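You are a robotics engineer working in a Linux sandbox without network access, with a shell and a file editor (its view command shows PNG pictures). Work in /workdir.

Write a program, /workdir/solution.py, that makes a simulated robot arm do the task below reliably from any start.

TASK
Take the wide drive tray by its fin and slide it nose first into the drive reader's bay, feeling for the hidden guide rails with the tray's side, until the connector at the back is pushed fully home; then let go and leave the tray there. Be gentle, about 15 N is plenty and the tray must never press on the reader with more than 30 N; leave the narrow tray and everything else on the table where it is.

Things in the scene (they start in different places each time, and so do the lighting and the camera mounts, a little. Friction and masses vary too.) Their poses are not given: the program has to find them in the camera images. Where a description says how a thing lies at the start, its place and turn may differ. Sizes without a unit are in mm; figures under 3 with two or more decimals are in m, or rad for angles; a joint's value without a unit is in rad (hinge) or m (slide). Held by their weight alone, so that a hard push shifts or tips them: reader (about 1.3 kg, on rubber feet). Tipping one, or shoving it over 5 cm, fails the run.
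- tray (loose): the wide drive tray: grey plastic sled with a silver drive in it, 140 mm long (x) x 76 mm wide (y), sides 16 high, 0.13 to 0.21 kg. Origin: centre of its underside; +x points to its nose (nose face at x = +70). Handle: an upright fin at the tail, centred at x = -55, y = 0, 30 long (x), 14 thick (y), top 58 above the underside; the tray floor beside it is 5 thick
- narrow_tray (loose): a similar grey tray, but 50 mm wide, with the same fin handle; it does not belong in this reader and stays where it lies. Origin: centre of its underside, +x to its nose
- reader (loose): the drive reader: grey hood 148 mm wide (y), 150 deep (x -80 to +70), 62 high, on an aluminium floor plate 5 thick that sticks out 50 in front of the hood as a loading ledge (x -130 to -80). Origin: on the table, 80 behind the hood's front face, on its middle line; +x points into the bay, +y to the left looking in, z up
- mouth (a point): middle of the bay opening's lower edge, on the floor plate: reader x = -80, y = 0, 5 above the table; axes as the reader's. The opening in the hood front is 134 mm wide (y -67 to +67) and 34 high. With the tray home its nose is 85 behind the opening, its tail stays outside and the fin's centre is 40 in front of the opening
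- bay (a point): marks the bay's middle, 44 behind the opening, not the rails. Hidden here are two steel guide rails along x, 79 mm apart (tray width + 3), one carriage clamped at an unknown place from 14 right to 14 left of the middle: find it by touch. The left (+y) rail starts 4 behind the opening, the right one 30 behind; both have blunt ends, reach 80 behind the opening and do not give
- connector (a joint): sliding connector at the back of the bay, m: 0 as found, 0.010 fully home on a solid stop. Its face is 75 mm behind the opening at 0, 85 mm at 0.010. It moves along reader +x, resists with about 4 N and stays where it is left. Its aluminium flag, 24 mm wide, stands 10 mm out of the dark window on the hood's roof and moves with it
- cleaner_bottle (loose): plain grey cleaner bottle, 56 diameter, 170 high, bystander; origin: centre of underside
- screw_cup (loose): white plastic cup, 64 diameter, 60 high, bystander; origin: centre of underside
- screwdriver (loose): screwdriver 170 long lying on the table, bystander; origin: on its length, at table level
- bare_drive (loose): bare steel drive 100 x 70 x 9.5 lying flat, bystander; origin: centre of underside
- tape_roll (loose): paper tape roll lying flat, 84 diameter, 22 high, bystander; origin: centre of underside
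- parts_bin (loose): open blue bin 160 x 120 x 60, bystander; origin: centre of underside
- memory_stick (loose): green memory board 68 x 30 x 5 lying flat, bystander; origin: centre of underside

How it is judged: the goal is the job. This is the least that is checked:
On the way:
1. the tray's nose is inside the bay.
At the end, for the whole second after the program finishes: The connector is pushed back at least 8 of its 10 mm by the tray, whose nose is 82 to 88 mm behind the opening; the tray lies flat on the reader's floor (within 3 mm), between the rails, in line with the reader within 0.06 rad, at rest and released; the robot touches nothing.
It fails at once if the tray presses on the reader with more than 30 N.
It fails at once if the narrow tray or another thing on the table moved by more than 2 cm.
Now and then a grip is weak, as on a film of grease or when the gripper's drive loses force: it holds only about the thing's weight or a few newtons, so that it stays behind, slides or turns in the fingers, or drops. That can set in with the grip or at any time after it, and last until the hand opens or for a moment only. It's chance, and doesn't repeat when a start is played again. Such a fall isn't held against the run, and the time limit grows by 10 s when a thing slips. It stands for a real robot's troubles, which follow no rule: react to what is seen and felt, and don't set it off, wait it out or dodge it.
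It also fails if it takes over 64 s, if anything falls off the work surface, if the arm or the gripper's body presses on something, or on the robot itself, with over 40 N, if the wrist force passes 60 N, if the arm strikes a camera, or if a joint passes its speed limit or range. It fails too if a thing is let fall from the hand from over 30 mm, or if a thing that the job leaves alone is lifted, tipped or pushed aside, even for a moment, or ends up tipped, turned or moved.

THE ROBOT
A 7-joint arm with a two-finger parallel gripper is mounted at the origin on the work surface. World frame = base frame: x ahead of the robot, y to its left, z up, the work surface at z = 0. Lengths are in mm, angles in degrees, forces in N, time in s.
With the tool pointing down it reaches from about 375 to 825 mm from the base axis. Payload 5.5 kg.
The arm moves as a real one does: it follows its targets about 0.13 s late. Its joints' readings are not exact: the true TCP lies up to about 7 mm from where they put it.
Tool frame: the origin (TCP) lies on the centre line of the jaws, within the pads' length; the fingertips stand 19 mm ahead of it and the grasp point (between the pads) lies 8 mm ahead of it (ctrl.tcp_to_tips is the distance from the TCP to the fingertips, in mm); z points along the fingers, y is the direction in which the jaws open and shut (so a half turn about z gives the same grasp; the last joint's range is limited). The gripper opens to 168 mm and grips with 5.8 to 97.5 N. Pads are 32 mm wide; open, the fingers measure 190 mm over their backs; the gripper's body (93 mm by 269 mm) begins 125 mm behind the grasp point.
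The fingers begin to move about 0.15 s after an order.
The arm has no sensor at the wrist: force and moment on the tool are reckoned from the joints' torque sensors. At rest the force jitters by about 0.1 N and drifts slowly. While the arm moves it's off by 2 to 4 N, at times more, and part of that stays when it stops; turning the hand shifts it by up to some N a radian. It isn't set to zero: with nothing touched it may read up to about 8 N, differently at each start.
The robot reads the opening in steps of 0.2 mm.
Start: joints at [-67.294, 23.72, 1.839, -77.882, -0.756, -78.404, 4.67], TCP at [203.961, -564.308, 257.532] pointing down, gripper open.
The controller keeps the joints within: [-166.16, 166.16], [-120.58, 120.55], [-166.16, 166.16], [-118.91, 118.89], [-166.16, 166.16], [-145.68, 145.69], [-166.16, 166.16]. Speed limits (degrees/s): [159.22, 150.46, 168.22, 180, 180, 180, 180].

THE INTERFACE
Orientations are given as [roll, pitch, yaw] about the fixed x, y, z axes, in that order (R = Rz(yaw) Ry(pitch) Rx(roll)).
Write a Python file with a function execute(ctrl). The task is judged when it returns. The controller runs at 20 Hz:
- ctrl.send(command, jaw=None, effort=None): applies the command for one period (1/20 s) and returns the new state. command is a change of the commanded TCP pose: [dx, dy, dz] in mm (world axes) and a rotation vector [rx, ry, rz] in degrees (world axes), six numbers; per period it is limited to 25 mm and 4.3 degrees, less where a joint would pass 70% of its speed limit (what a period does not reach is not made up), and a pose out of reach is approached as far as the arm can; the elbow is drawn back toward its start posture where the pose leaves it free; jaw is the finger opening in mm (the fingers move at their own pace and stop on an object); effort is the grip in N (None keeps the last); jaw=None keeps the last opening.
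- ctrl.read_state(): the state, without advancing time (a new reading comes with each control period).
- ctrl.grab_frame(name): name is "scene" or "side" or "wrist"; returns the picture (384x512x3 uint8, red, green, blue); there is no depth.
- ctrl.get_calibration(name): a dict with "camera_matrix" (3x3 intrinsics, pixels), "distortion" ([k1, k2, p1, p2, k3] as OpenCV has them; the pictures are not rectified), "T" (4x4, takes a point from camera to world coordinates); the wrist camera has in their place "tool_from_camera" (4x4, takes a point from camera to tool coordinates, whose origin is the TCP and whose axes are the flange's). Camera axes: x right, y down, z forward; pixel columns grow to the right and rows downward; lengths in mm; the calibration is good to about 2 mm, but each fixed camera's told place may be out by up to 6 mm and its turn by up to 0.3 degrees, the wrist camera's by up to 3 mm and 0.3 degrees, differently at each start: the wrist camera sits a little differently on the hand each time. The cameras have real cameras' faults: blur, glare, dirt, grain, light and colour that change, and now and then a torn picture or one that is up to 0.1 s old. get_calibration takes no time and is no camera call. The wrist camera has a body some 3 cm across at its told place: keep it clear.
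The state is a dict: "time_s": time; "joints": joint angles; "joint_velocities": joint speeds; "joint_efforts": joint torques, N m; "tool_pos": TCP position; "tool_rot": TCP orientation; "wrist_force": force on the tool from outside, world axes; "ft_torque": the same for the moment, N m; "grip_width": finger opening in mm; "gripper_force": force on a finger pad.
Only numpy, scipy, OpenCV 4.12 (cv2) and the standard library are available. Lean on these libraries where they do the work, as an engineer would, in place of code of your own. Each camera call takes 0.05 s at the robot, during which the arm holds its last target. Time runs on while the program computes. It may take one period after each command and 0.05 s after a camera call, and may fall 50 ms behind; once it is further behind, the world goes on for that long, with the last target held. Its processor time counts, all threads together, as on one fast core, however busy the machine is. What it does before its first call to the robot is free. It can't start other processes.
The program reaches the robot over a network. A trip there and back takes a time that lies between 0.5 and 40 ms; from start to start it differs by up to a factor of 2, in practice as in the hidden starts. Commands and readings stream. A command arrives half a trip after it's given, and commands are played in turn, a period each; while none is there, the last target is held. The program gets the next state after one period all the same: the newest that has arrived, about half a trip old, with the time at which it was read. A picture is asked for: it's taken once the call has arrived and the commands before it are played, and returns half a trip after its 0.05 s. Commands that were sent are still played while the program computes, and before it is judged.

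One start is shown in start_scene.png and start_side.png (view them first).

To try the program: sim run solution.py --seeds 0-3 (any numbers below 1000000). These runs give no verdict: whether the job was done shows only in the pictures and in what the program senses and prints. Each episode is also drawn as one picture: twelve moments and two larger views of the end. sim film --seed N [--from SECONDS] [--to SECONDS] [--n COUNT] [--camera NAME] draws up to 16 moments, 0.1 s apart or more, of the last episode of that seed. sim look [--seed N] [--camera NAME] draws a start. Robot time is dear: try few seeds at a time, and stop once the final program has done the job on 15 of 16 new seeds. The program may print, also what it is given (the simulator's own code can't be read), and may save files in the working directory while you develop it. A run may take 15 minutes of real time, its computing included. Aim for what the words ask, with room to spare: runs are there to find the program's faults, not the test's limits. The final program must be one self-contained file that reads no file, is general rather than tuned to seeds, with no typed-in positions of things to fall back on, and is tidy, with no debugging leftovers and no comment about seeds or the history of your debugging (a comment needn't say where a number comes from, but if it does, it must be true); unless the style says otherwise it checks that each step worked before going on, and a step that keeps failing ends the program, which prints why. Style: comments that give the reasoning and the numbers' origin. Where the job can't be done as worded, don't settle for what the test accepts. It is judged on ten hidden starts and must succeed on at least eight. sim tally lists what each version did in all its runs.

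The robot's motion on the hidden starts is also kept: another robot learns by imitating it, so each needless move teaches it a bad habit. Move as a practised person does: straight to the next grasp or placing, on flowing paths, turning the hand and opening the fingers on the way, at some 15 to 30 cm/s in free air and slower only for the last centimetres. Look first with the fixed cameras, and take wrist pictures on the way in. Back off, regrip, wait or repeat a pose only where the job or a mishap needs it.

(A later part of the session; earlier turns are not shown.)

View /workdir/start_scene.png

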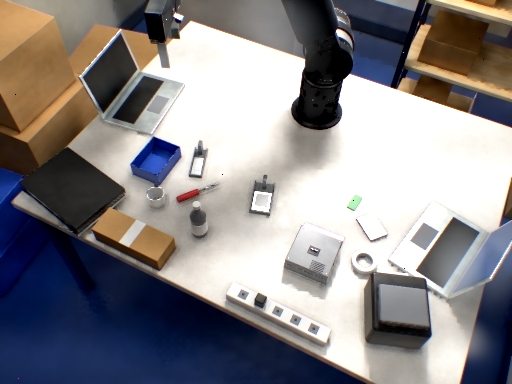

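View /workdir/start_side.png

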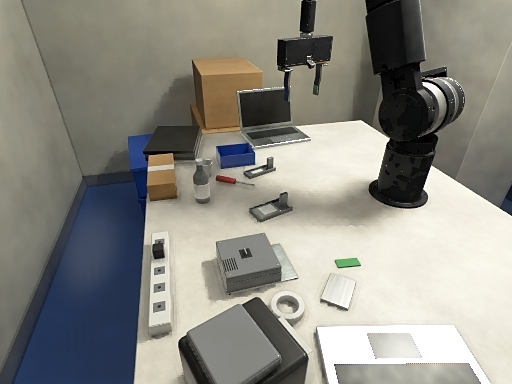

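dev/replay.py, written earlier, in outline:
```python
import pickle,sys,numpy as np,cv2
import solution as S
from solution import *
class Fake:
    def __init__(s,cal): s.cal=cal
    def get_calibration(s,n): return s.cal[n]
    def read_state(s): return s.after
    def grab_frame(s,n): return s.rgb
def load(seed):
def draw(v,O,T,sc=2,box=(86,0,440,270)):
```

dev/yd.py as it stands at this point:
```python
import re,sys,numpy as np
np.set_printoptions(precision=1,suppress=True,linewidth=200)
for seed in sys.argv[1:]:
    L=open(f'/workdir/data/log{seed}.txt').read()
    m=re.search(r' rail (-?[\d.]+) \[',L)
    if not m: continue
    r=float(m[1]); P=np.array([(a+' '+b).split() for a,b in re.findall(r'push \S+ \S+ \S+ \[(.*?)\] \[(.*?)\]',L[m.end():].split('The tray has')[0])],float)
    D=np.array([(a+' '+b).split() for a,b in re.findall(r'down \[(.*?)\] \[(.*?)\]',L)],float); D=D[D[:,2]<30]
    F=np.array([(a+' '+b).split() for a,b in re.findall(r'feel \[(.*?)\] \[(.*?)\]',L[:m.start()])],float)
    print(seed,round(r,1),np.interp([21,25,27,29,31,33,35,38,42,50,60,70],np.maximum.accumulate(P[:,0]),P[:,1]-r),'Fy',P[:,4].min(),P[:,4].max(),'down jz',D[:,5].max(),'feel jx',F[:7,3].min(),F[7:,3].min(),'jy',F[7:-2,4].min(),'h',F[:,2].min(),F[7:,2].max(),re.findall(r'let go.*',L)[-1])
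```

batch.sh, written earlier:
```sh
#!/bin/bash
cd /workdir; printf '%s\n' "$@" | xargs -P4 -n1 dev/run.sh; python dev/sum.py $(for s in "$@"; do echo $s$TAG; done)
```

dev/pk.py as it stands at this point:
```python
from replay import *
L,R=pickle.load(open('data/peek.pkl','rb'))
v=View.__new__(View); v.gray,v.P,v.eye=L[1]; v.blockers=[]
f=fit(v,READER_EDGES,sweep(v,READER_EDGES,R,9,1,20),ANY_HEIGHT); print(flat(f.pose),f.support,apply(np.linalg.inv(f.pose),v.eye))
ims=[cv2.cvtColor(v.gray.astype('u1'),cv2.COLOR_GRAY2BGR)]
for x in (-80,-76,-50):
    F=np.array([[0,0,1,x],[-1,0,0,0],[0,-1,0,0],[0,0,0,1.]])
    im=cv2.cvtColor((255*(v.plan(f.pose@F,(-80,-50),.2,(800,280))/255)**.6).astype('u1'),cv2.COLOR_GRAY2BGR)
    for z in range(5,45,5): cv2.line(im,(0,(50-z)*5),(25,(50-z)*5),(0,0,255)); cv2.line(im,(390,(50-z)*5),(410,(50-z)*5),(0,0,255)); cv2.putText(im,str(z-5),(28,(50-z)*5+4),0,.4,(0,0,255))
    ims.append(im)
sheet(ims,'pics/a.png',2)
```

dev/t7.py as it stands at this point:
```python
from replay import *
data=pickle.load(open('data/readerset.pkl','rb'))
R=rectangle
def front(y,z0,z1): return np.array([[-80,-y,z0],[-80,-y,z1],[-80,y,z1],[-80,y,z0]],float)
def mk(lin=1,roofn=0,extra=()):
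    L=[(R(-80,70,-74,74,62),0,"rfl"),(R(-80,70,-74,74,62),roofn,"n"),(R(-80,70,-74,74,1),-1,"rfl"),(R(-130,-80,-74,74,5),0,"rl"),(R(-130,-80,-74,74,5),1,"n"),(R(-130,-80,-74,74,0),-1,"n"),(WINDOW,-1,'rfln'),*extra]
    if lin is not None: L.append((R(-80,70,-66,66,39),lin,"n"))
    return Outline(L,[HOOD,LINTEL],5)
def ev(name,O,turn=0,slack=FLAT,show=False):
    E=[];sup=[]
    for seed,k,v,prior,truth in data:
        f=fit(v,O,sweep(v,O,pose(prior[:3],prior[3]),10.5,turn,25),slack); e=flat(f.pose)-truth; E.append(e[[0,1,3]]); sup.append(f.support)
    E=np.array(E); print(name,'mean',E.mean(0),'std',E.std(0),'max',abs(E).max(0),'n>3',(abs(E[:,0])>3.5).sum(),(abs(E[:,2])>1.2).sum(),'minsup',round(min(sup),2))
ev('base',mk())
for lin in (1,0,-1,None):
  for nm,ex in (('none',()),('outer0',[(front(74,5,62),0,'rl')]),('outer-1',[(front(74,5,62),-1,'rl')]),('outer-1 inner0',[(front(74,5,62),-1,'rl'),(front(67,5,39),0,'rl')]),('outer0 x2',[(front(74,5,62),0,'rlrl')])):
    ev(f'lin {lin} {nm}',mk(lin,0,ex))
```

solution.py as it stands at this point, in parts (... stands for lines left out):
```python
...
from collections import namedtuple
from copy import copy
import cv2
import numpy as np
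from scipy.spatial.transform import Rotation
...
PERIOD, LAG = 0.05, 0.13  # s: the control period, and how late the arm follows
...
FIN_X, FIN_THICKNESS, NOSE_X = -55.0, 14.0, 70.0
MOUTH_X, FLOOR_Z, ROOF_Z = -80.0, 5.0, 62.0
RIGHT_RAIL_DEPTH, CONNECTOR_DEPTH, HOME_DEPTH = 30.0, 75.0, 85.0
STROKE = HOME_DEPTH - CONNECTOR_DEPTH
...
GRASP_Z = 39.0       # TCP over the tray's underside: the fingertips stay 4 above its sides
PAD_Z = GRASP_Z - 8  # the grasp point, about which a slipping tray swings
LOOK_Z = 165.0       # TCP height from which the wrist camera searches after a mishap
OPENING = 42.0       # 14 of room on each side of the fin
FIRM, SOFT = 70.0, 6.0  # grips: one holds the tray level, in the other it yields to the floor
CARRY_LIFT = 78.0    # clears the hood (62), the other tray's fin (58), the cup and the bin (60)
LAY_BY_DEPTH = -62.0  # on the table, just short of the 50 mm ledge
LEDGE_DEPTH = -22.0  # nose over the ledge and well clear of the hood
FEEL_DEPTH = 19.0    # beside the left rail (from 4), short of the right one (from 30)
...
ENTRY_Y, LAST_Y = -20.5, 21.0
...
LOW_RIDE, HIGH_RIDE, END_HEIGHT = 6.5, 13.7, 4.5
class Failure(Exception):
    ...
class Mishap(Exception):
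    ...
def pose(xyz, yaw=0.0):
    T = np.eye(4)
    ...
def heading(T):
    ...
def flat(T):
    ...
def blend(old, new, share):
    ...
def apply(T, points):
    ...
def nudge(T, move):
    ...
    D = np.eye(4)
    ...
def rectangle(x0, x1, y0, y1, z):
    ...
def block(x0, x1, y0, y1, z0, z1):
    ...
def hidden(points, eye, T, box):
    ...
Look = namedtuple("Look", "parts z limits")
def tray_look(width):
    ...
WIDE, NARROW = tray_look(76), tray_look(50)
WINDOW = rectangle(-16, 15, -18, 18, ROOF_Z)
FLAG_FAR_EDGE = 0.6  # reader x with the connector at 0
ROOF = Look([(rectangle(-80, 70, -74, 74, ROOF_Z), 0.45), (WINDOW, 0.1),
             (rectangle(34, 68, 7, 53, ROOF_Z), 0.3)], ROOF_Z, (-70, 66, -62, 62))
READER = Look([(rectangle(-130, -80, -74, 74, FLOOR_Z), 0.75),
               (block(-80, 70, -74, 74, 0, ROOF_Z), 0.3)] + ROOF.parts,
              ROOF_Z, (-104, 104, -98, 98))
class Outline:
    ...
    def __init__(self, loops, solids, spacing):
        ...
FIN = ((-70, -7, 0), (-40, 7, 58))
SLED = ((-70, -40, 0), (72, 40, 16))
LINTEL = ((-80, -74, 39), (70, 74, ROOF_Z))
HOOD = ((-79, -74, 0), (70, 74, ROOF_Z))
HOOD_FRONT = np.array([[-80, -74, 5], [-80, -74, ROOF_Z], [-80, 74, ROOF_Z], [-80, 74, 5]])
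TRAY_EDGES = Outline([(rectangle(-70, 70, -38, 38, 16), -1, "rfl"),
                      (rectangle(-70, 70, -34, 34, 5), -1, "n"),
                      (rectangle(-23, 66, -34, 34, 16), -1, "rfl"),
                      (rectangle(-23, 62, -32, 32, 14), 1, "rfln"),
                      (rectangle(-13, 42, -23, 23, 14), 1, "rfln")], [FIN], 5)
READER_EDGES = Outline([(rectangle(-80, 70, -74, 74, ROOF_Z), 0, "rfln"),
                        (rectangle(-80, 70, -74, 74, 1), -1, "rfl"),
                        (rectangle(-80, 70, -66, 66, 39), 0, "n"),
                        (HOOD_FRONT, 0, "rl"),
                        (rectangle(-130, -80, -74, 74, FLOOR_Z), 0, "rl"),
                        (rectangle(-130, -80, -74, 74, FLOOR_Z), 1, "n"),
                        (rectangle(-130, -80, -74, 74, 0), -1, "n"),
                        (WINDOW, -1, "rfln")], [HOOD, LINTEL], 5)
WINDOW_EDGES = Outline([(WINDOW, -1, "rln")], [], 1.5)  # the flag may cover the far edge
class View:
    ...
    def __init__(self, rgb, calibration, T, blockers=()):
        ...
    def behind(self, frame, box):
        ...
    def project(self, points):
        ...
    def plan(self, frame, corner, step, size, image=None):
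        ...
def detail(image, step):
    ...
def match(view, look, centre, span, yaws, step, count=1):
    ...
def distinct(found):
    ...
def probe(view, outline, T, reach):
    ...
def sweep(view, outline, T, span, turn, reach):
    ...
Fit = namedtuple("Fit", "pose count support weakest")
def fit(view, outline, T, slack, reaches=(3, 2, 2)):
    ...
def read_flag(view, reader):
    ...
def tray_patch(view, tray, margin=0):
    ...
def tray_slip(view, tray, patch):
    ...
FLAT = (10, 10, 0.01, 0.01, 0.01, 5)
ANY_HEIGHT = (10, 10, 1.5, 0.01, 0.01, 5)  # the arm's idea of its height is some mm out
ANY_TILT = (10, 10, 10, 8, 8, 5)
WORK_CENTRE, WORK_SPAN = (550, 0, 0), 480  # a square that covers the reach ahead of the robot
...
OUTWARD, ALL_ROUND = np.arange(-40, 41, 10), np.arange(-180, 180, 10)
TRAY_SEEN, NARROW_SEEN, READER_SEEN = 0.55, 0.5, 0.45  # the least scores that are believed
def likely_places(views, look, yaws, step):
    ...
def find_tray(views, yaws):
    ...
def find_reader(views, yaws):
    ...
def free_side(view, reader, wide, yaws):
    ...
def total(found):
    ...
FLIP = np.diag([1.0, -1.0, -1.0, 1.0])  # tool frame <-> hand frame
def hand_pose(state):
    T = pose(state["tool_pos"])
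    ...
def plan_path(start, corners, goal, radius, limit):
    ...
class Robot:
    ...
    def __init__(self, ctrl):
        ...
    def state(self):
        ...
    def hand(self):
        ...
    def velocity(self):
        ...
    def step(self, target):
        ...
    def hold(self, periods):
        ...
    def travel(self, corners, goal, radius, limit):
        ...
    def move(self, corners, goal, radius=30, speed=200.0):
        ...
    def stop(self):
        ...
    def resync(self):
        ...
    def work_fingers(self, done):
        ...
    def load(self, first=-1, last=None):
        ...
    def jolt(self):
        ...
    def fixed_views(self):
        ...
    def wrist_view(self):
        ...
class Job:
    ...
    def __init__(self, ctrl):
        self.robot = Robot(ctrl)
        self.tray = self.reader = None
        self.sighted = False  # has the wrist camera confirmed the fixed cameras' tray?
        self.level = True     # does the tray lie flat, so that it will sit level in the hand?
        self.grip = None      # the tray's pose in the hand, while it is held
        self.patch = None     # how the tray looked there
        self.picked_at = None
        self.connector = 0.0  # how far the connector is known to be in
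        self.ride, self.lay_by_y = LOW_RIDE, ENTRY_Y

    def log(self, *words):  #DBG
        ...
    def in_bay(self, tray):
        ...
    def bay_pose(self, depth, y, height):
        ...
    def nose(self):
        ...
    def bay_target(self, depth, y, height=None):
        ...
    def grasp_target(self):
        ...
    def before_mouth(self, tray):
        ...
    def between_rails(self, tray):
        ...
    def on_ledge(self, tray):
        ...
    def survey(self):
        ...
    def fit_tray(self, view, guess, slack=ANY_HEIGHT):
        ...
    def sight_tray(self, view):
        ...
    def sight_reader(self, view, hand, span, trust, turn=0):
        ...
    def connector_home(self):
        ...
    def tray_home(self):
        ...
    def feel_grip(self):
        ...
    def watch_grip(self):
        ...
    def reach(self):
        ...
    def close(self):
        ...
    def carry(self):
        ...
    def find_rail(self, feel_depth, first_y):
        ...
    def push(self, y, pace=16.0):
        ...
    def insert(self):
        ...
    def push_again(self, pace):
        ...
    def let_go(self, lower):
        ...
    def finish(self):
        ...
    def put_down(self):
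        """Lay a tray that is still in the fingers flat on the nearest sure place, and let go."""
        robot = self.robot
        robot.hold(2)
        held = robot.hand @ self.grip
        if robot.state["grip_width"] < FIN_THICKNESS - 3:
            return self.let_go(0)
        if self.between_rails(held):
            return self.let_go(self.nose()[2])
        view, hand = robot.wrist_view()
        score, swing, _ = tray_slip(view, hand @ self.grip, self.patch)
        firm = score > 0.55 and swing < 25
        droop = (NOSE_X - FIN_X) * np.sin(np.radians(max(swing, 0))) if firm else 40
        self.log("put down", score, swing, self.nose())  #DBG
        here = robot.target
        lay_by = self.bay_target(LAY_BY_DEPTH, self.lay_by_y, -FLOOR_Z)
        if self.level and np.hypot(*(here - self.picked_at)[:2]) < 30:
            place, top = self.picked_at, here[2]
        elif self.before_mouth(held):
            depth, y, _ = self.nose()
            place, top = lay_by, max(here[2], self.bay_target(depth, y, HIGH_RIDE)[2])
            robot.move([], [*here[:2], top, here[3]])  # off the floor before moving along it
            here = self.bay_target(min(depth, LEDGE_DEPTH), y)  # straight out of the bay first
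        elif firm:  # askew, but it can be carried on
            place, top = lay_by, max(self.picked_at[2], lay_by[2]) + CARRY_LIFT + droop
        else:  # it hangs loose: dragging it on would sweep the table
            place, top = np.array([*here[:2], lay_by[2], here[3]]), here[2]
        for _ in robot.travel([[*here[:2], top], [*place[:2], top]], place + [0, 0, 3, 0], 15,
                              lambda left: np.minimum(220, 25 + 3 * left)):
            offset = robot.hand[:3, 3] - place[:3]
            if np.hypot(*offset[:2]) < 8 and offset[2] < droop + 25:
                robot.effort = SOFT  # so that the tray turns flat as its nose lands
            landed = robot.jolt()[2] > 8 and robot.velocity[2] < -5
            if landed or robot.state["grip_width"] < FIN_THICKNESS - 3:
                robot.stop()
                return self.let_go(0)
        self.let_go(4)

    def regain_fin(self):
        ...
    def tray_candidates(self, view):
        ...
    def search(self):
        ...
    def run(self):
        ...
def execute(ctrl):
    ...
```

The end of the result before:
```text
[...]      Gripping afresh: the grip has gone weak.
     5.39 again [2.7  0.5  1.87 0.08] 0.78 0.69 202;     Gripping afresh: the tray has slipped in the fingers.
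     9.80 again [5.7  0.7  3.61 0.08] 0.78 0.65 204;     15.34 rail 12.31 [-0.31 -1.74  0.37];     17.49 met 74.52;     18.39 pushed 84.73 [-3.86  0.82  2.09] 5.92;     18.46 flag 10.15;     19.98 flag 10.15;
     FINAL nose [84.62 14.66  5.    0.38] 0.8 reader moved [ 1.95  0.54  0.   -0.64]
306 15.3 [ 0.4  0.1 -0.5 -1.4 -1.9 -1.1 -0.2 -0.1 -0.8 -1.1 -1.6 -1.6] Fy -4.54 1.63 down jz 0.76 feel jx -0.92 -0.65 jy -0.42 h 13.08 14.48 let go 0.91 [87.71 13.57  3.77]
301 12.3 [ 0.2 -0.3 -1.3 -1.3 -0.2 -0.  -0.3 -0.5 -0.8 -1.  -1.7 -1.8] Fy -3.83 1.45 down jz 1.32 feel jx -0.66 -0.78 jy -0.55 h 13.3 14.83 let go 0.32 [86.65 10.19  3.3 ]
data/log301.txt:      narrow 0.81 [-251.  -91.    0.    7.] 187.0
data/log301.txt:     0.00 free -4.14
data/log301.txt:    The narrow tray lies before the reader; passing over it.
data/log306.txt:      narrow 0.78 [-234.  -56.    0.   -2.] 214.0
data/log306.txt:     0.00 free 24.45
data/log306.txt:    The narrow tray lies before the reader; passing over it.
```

```bash
cd /workdir && grep -E ' reader \[| home' data/log306.txt; python - <<'E'
s=open('solution.py').read()
def rep(a,b,n=1):
    global s
    assert s.count(a)==n,(a,s.count(a))
    s=s.replace(a,b)
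rep("self.bay_target(depth, y, HIGH_RIDE)[2])","self.bay_target(depth, y, max(self.ride, 10))[2])")
rep('''        self.ride, self.lay_by_y = LOW_RIDE, ENTRY_Y
''','''        self.ride = LOW_RIDE  # the held tray's height over the bay's floor
        self.lay_by_y = ENTRY_Y  # where it is put down before the ledge for a fresh grasp
''')
open('solution.py','w').write(s)
E
cat > dev/fault3.py <<'E'

_fg = Job.feel_grip; _G = dict(done=False)
def _feel(self):
    d, y, h = self.nose()
    if not _G['done'] and d > 17 and y > -12:
        _G['done'] = True; print('FAULT'); raise Mishap('injected')
    return _fg(self)
Job.feel_grip = _feel
E
TAG=h EXTRA=dev/fault3.py dev/batch.sh 306 302; grep drawn data/log306h.txt; awk 'length>100 && !/#DBG/{print FNR": "length}' solution.py
```

```text
     6.07 reader [654.43  60.5    0.56   9.15] [659.34  64.43   0.56   8.82] 0.68 [ -3.57  30.33 -83.13]
     6.45 reader [657.38  62.86   0.56   8.95] [659.09  64.12   0.56   9.07] 0.56 [  1.49   9.01 -81.66]
     7.17 reader [658.4   63.62   0.56   9.02] [659.38  63.76   0.57   8.79] 0.49 [62.8  10.22  2.12]
    14.06 reader [658.89  63.69   0.56   8.91] [658.93  63.44   0.57   8.9 ] 0.59 [0.01 0.   0.  ]
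    15.63 reader [658.93  63.44   0.57   8.9 ] [661.83  63.36   0.57   9.02] 0.7 [-2.14 -7.79 51.54]
    15.71 home [84.81  9.56  0.   -0.23] 0.8
    The tray is home and released.
== seed 306: ran (22.49 s, 0.2 s of it while the program computed) {'wrist_N': 9.29, 'joint_speed': 0.3}
     Gripping afresh: injected.
     10.43 again [1.87 1.32 0.08 0.29] 0.82 0.62 202;     16.31 rail 14.76 [-0.33 -2.96  0.23];     18.46 met 74.42;     19.31 pushed 84.94 [-4.99  0.17  2.25] 6.04;     19.39 flag 10.15;     20.97 flag 9.9;
     FINAL nose [86.42 14.35  5.    0.71] 0.51 reader moved [ 3.73 -6.47 -0.    0.87]
== seed 302: ran (20.07 s, 0.16 s of it while the program computed) {'wrist_N': 10.69, 'joint_speed': 0.27}
     Gripping afresh: injected.
     10.43 again [1.65 0.51 0.15 0.05] 0.86 0.81 202;     14.20 rail -7.01 [ 0.22 -1.68  0.46];     16.35 met 74.57;     17.05 pushed 85.18 [-4.02 -0.78  1.  ] 4.79;     17.12 flag 9.9;     18.58 flag 9.9;
     FINAL nose [85.34 -1.76  5.    1.48] 0.88 reader moved [0.21 0.73 0.   0.61]
seed 306 drawn, picture: /workdir/pics/film_127_306.png
```

```bash
cd /workdir && time sim look --seed 400 --camera scene; ls -t pics | head -3; python -c "
import cv2,glob,os
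f=max(glob.glob('/workdir/pics/*'),key=os.path.getmtime); print(f,cv2.imread(f).shape)
import pickle,numpy as np
V=pickle.load(open('data/views.pkl','rb')); T=np.array([v[0][1]['T'] for v in V.values()]); print(T.std(0).round(3))"
```

```text
picture: /workdir/pics/look_2.png
look_2.png
a.png
film_127_306.png
/workdir/pics/look_2.png (384, 512, 3)
[[1.9000e-02 1.0000e-02 9.0000e-03 1.2763e+01]
 [9.0000e-03 2.0000e-02 1.0000e-02 1.2663e+01]
 [1.0000e-02 9.0000e-03 6.0000e-03 1.1267e+01]
 [0.0000e+00 0.0000e+00 0.0000e+00 0.0000e+00]]

real	0m3.717s
user	0m0.045s
sys	0m0.011s
```

```bash
cd /workdir && mkdir -p data/look && seq 400 539 | xargs -P4 -I{} sh -c 'f=$(sim look --seed {} --camera scene | sed "s/picture: //"); mv $f data/look/{}.png' ; ls data/look | wc -l; cat > dev/s10.py <<'E'
from replay import *
import io,contextlib,glob
V=pickle.load(open('data/views.pkl','rb')); cal=dict(V[0][0][1]); Ts=np.array([v[0][1]['T'] for v in V.values()])
T0=Ts.mean(0); T0[:3,:3]=Rotation.from_matrix(Ts[:,:3,:3]).mean().as_matrix()
ims=[];n=0
for f in sorted(glob.glob('data/look/*.png')):
    a=cv2.imread(f); v=View(a[...,::-1].copy(),cal,T0)
    with contextlib.redirect_stdout(io.StringIO()):
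        (rs,R),=find_reader([v],OUTWARD); (ts,T),=find_tray([v],OUTWARD); fr=free_side(v,R,T,OUTWARD) if T is not None else 0
    if rs<.45 or ts<.55: print(f,round(rs,2),round(ts,2))
    if fr>-20.5: n+=1; print(f,'high',round(fr))
    und=cv2.undistort(a,cal['camera_matrix'],cal['distortion'])
    im=v.plan(R@pose([0,0,8],90)@np.diag([1,-1,1,1]),(-120,-310),1.9,(126,116),und)
    cv2.rectangle(im,(int((120-58.5)/1.9),int((310-242)/1.9)),(int((120+17.5)/1.9),int((310-130)/1.9)),(0,255,0) if fr>-20.5 else (0,0,255))
    cv2.putText(im,f[-7:-4],(2,10),0,.35,(255,0,0)); ims.append(im)
sheet(ims,'pics/a.png',14); print(n)
E
python dev/s10.py
```

View /workdir/pics/a.png

```text
140
data/look/444.png high -19
data/look/449.png high 4
data/look/460.png 0.48 0.52
data/look/479.png 0.58 0.44
data/look/480.png 0.42 0.48
data/look/503.png high 122
data/look/506.png 0.47 0.45
3
```

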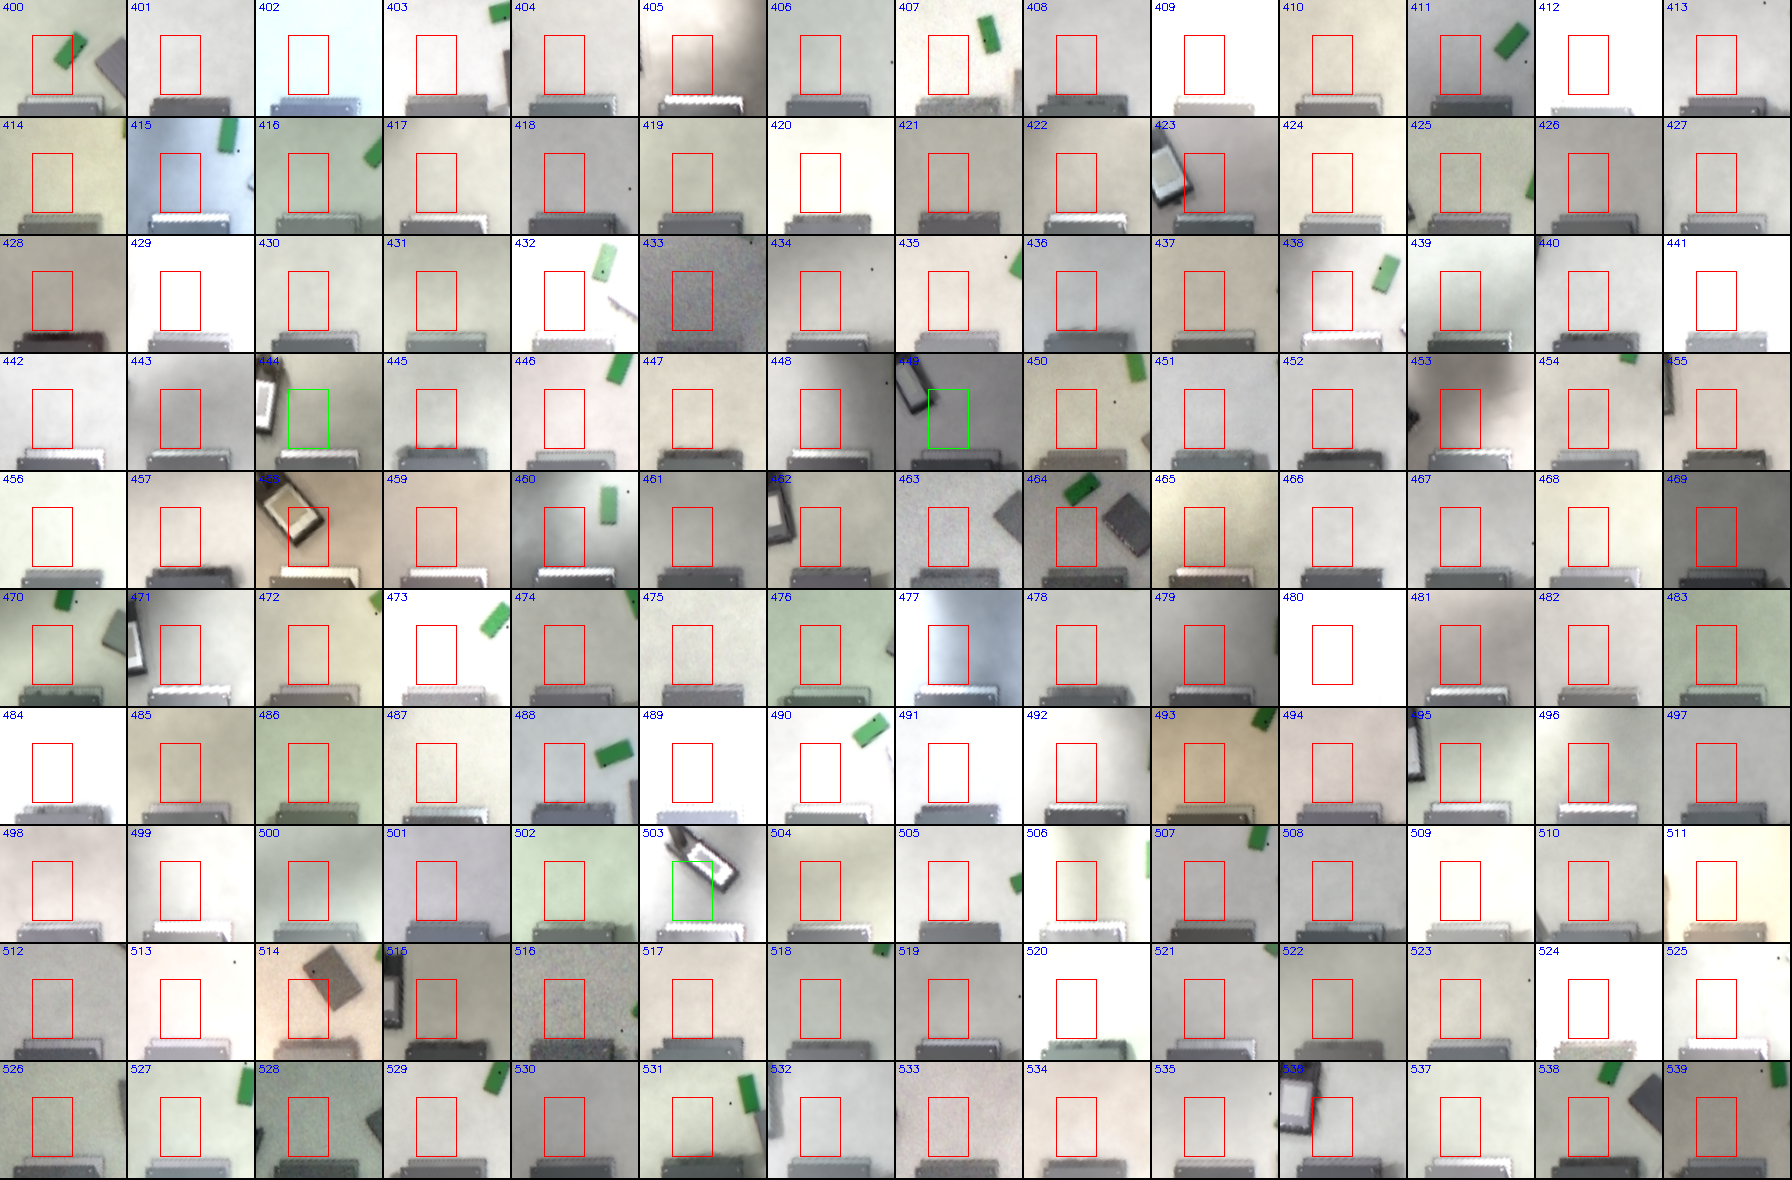

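```bash
cd /workdir && dev/batch.sh 479 480 503 506; python dev/yd.py 479 480 503 506; grep -E 'cand|narrow| reader \[| home \[' data/log{479,480,503,506}.txt | cut -c6-170
```

```text
== seed 479: ran (16.65 s, 0.16 s of it while the program computed) {'wrist_N': 4.71, 'joint_speed': 0.4}
     10.74 rail 1.71 [ 0.37 -2.42 -0.02];     12.89 met 74.43;     13.59 pushed 85.07 [-3.84 -1.3   0.67] 4.82;     13.66 flag 9.9;     15.12 flag 9.65;
     FINAL nose [84.23  1.26  5.    1.41] 0.74 reader moved [ 1.19  0.5  -0.    0.12]
== seed 480: ran (16.45 s, 0.19 s of it while the program computed) {'wrist_N': 4.63, 'joint_speed': 0.34}
     10.54 rail 8.85 [-0.08 -3.04  0.4 ];     12.69 met 74.52;     13.39 pushed 85.08 [-4.78 -0.81  0.64] 4.81;     13.47 flag 9.65;     14.93 flag 9.4;
     FINAL nose [84.59 10.68  5.   -0.14] 0.82 reader moved [0.59 1.04 0.   0.44]
== seed 503: ran (17.0 s, 0.15 s of it while the program computed) {'wrist_N': 8.67, 'joint_speed': 0.5}
     11.00 rail 12.33 [-0.39 -1.58  0.12];     13.10 met 74.19;     13.90 pushed 84.74 [-4.75 -0.32  1.55] 5.53;     13.97 flag 9.65;     15.48 flag 9.65;
     FINAL nose [84.51 12.86  5.    0.52] 0.69 reader moved [1.91 1.36 0.   1.08]
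== seed 506: ran (17.72 s, 0.15 s of it while the program computed) {'wrist_N': 12.23, 'joint_speed': 0.45}
     10.17 rail 2.95 [ 0.04 -1.98 -0.28];     The tray has met the right rail's end; feeling for the left rail again.
     11.42 rail 3.96 [ 0.22 -1.6   0.21];     13.92 met 74.34;     14.72 pushed 84.96 [-6.38 -1.82  2.9 ] 4.73;     14.78 flag 10.15;     16.20 flag 9.9;
     FINAL nose [84.48  5.89  5.    0.3 ] 0.78 reader moved [0.76 1.78 0.   1.76]
479 1.7 [ 0.5  0.7  0.5  0.3  0.  -0.3 -0.6 -1.  -1.5 -3.  -2.1 -1.8] Fy -4.75 -0.87 down jz 1.24 feel jx -1.38 -1.08 jy -0.36 h 5.8 7.28 let go 2.61 [86.48  0.65  3.87]
480 8.8 [ 0.6  0.4  0.1 -0.5 -0.9 -0.8 -0.4 -0.3 -0.9 -1.2 -1.1 -1.6] Fy -3.94 0.92 down jz 0.38 feel jx -2.1 -0.64 jy -0.94 h 6.18 7.5 let go 0.45 [84.27  7.55  2.89]
503 12.3 [ 0.7  0.3 -0.  -0.5 -0.8 -0.9 -0.7 -0.4 -0.7 -1.2 -1.1 -1.4] Fy -4.09 0.37 down jz 0.62 feel jx -0.92 -0.66 jy -0.22 h 13.37 14.55 let go 0.17 [85.36 12.13  2.76]
506 3.0 [0.5 0.5 0.5 0.5 0.5 0.5 0.5 0.5 0.5 0.5 0.5 0.5] Fy -5.77 -4.03 down jz 1.02 feel jx -1.19 -0.63 jy -0.47 h 6.17 7.5 let go -0.66 [84.86  2.47  2.12]
log479.txt:      tray cand [ 519. -235.    0.   30.] [0.45 0.75 0.41 0.64]
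log479.txt:      tray cand [654. 220.   0.   0.] [0.26 0.49 0.41 0.49]
log479.txt:      tray cand [476. -78.   0.  20.] [0.45 0.43 0.56 0.81]
log479.txt:      tray cand [673. 517.   0.  20.] [0.45 0.17 0.42 0.03]
log479.txt:      reader cand [array([0.58, 0.61]), array([0.22, 0.2 ]), array([0.23, 0.29])]
log479.txt:      narrow 0.39 [-31.  -4.  -0. -32.] 404.0
log479.txt:      narrow 0.24 [-197.  107.   -0.  -47.] 504.0
log479.txt:     7.05 reader [659.13 154.81   2.68  -1.56] [659.43 162.66   2.68  -1.67] 0.58 [ 20.31  47.31 -51.83]
log479.txt:     7.42 reader [659.31 159.52   2.68  -1.62] [660.87 164.04   2.68  -0.7 ] 0.5 [ -4.65   6.82 -99.53]
log479.txt:     8.24 reader [660.24 162.23   2.68  -1.07] [661.23 163.49   2.68  -0.64] 0.54 [63.02  1.38  2.15]
log479.txt:    13.66 reader [660.74 162.86   2.68  -0.86] [661.17 162.56   2.68  -1.5 ] 0.75 [ 3.8  -0.13 -1.48]
log479.txt:    15.12 reader [661.17 162.56   2.68  -1.5 ] [661.06 162.61   2.68  -1.45] 0.81 [-1.64 -5.39 48.26]
log479.txt:    15.20 home [84.36 -2.97 -0.    1.14] 0.86
log480.txt:      tray cand [ 482. -264.    0.    0.] [0.33 0.8  0.26 0.71]
log480.txt:      tray cand [514. -88.   0.   0.] [0.34 0.52 0.52 0.82]
log480.txt:      tray cand [681. 516.   0.  20.] [0.5  0.21 0.45 0.24]
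log480.txt:      tray cand [ 734. -154.    0.  -40.] [0.48 0.28 0.49 0.32]
log480.txt:      reader cand [array([0.6, 0.7]), array([0.21, 0.22]), array([0.21, 0.14])]
log480.txt:      narrow 0.83 [-138. -171.    0.  -14.] 164.0
log480.txt:     6.26 reader [619.5   89.23   1.81  11.45] [616.26  96.5    1.81  11.03] 0.39 [-11.07  56.65 -95.79]
log480.txt:     6.58 reader [617.55  93.6    1.81  11.2 ] [617.23  97.11   1.81  11.81] 0.51 [ -9.97  10.35 -85.42]
log480.txt:     7.39 reader [617.36  95.71   1.81  11.56] [617.18  97.32   1.81  11.79] 0.41 [63.62 18.38 -0.16]
log480.txt:    13.47 reader [617.27  96.51   1.81  11.68] [618.82  96.47   1.81  11.77] 0.5 [ 4.67  0.65 -2.18]
log480.txt:    14.93 reader [618.82  96.47   1.81  11.77] [618.08  96.54   1.81  11.58] 0.46 [-1.96 -6.34 51.85]
log480.txt:    15.00 home [84.58 10.58 -0.   -0.19] 0.82
log503.txt:      tray cand [ 424. -165.    0.   30.] [0.67 0.76 0.51 0.64]
log503.txt:      tray cand [710. 437.   0.  20.] [0.24 0.45 0.21 0.48]
log503.txt:      tray cand [ 756. -115.    0.  -40.] [0.47 0.2  0.5  0.25]
log503.txt:      reader cand [array([0.24, 0.27]), array([0.66, 0.69]), array([0.28, 0.23])]
log503.txt:      narrow 0.63 [-249.    2.    0.   48.] 212.0
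log503.txt:    The narrow tray lies before the reader; passing over it.
log503.txt:     6.36 reader [625.15  42.76   2.7    0.94] [628.31  48.32   2.7    1.26] 0.59 [ -8.73  48.51 -62.56]
log503.txt:     6.78 reader [627.05  46.1    2.7    1.13] [628.68  48.49   2.7    1.03] 0.66 [ -7.33   8.14 -93.83]
log503.txt:     7.55 reader [628.03  47.53   2.7    1.07] [629.09  48.48   2.7    1.22] 0.5 [64.24  4.95 -0.16]
log503.txt:    13.97 reader [628.56  48.     2.7    1.15] [629.47  46.55   2.7    0.14] 0.73 [ 4.83  0.11 -1.52]
log503.txt:    15.48 reader [629.47  46.55   2.7    0.14] [629.76  46.91   2.7    0.65] 0.8 [-2.32 -4.99 51.14]
log503.txt:    15.55 home [84.46 12.73  0.    0.45] 0.69
log506.txt:      tray cand [436. -84.   0.  20.] [0.49 0.81 0.42 0.67]
log506.txt:      tray cand [784. 456.   0.  20.] [0.18 0.52 0.18 0.45]
log506.txt:      tray cand [464. 385.   0. -10.] [0.48 0.36 0.43 0.36]
log506.txt:      reader cand [array([0.47, 0.62]), array([0.12, 0.15]), array([0.27, 0.26])]
log506.txt:      narrow 0.45 [-149. -157.   -0.   28.] 68.0
log506.txt:      narrow 0.36 [-191. -176.    0.   24.] 65.0
log506.txt:     6.33 reader [596.15 122.11   4.03  -4.27] [594.97 128.08   4.03  -3.24] 0.56 [ 10.42  65.31 -53.57]
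log506.txt:     6.74 reader [595.44 125.7    4.03  -3.66] [595.5  128.94   4.03  -3.12] 0.55 [  -9.89   -3.31 -100.22]
log506.txt:     7.57 reader [595.48 127.64   4.03  -3.34] [595.65 129.35   4.03  -2.95] 0.49 [64.56 -0.02  0.3 ]
log506.txt:    14.78 reader [595.56 128.49   4.03  -3.14] [595.97 127.78   4.03  -3.31] 0.64 [ 2.41 -0.33 -4.36]
log506.txt:    16.20 reader [595.97 127.78   4.03  -3.31] [595.97 127.47   4.03  -3.58] 0.69 [-3.92 -4.56 48.5 ]
log506.txt:    16.27 home [84.47  5.97 -0.    0.34] 0.78
```

```bash
cd /workdir && grep -A12 -m1 ' rail 2.95' data/log506.txt | cut -c1-130; cat > dev/t11.py <<'E'
from replay import *
import re,glob
data=pickle.load(open('data/readerset.pkl','rb'))
for span in (10.5,13.5,15):
  for off in ((0,0),(4,-7)):
    E=[]
    for seed,k,v,prior,truth in data:
        f=fit(v,READER_EDGES,sweep(v,READER_EDGES,pose(prior[:3]+[*off,0],prior[3]),span,0,int(2*span+4)),FLAT); E.append((flat(f.pose)-truth)[[0,1,3]])
    E=np.array(E); print(span,off,E.mean(0),E.std(0),abs(E).max(0))
J=[];T=[]
for f in glob.glob('data/log*.txt'):
    if not re.fullmatch(r'data/log\d+g?\.txt',f): continue
    L=open(f).read()
    for blk in re.split(r' rail -?\d',L)[1:]:
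        P=np.array([(a+' '+c).split() for a,c in re.findall(r'push \S+ \S+ \S+ \[(.*?)\] \[.*?\] \[(.*?)\]',blk)],float)
        if len(P)<3: continue
        if 'pushed' in blk.split('The tray has')[0]: J.append(P[P[:,0]<65,3].min())
        else: print(f,'blocked',P[-1,0],P[-2:,3])
print(np.sort(J)[:12])
E
python dev/t11.py
```

```text
    10.17 rail 2.95 [ 0.04 -1.98 -0.28]
    10.17  push 18.82 1.45 6.5 [18.82  3.18  6.99] [ 0.47 -4.03  0.22] [ 0.47 -4.02  0.2 ]
    10.22  push 19.22 1.45 6.5 [18.76  3.31  6.95] [ 1.   -5.15  0.66] [ 0.99 -5.16  0.7 ]
    10.27  push 20.02 1.45 6.5 [18.77  3.3   6.94] [ 1.06 -5.18  0.76] [ 1.04 -4.74  0.94]
    10.32  push 21.22 1.45 6.5 [18.77  3.33  6.95] [ 1.06 -5.38  0.95] [ 0.92 -3.95  1.09]
    10.37  push 22.42 1.45 6.5 [18.81  3.42  6.95] [ 0.51 -5.77  0.8 ] [ 0.12 -3.02  0.73]
    10.42  push 23.62 1.45 6.5 [19.05  3.43  7.  ] [-1.4  -5.01  0.13] [-2.03 -0.91 -0.22]
    10.47  push 24.82 1.45 6.5 [19.76  3.46  7.02] [-1.68 -4.79 -0.39] [-2.56  0.15 -1.03]
    The tray has met the right rail's end; feeling for the left rail again.
    10.87  feel [10.9   2.7   5.65] [-0.71  6.82 -0.91]
    10.92  feel [10.1   1.83  6.1 ] [-1.39  5.62 -0.74]
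    10.97  feel [10.19  1.45  6.61] [-1.26  3.38 -0.59]
    11.02  feel [10.61  1.46  6.95] [-0.71  1.64 -0.24]
10.5 (0, 0) [ 0.04  0.71 -0.09] [1.57 0.72 0.4 ] [6.04 2.38 0.89]
10.5 (4, -7) [-0.01 -0.43 -0.06] [1.74 2.9  0.42] [ 6.69 12.12  1.04]
13.5 (0, 0) [ 0.02  0.63 -0.1 ] [1.58 0.99 0.38] [6.04 4.92 0.89]
13.5 (4, -7) [ 0.21  0.58 -0.06] [1.35 1.43 0.41] [5.08 5.27 1.04]
15 (0, 0) [ 0.04  0.64 -0.09] [1.59 1.01 0.39] [6.04 4.92 0.89]
15 (4, -7) [ 0.12  0.67 -0.06] [1.55 1.25 0.41] [6.25 4.9  1.04]
data/log2g.txt blocked 29.6 [ 0.06 -4.83]
data/log506.txt blocked 19.76 [-2.03 -2.56]
data/log8g.txt blocked 29.55 [-0.01 -3.87]
[-1.76 -1.63 -1.61 -1.59 -1.56 -1.53 -1.5  -1.49 -1.44 -1.39 -1.38 -1.37]
```

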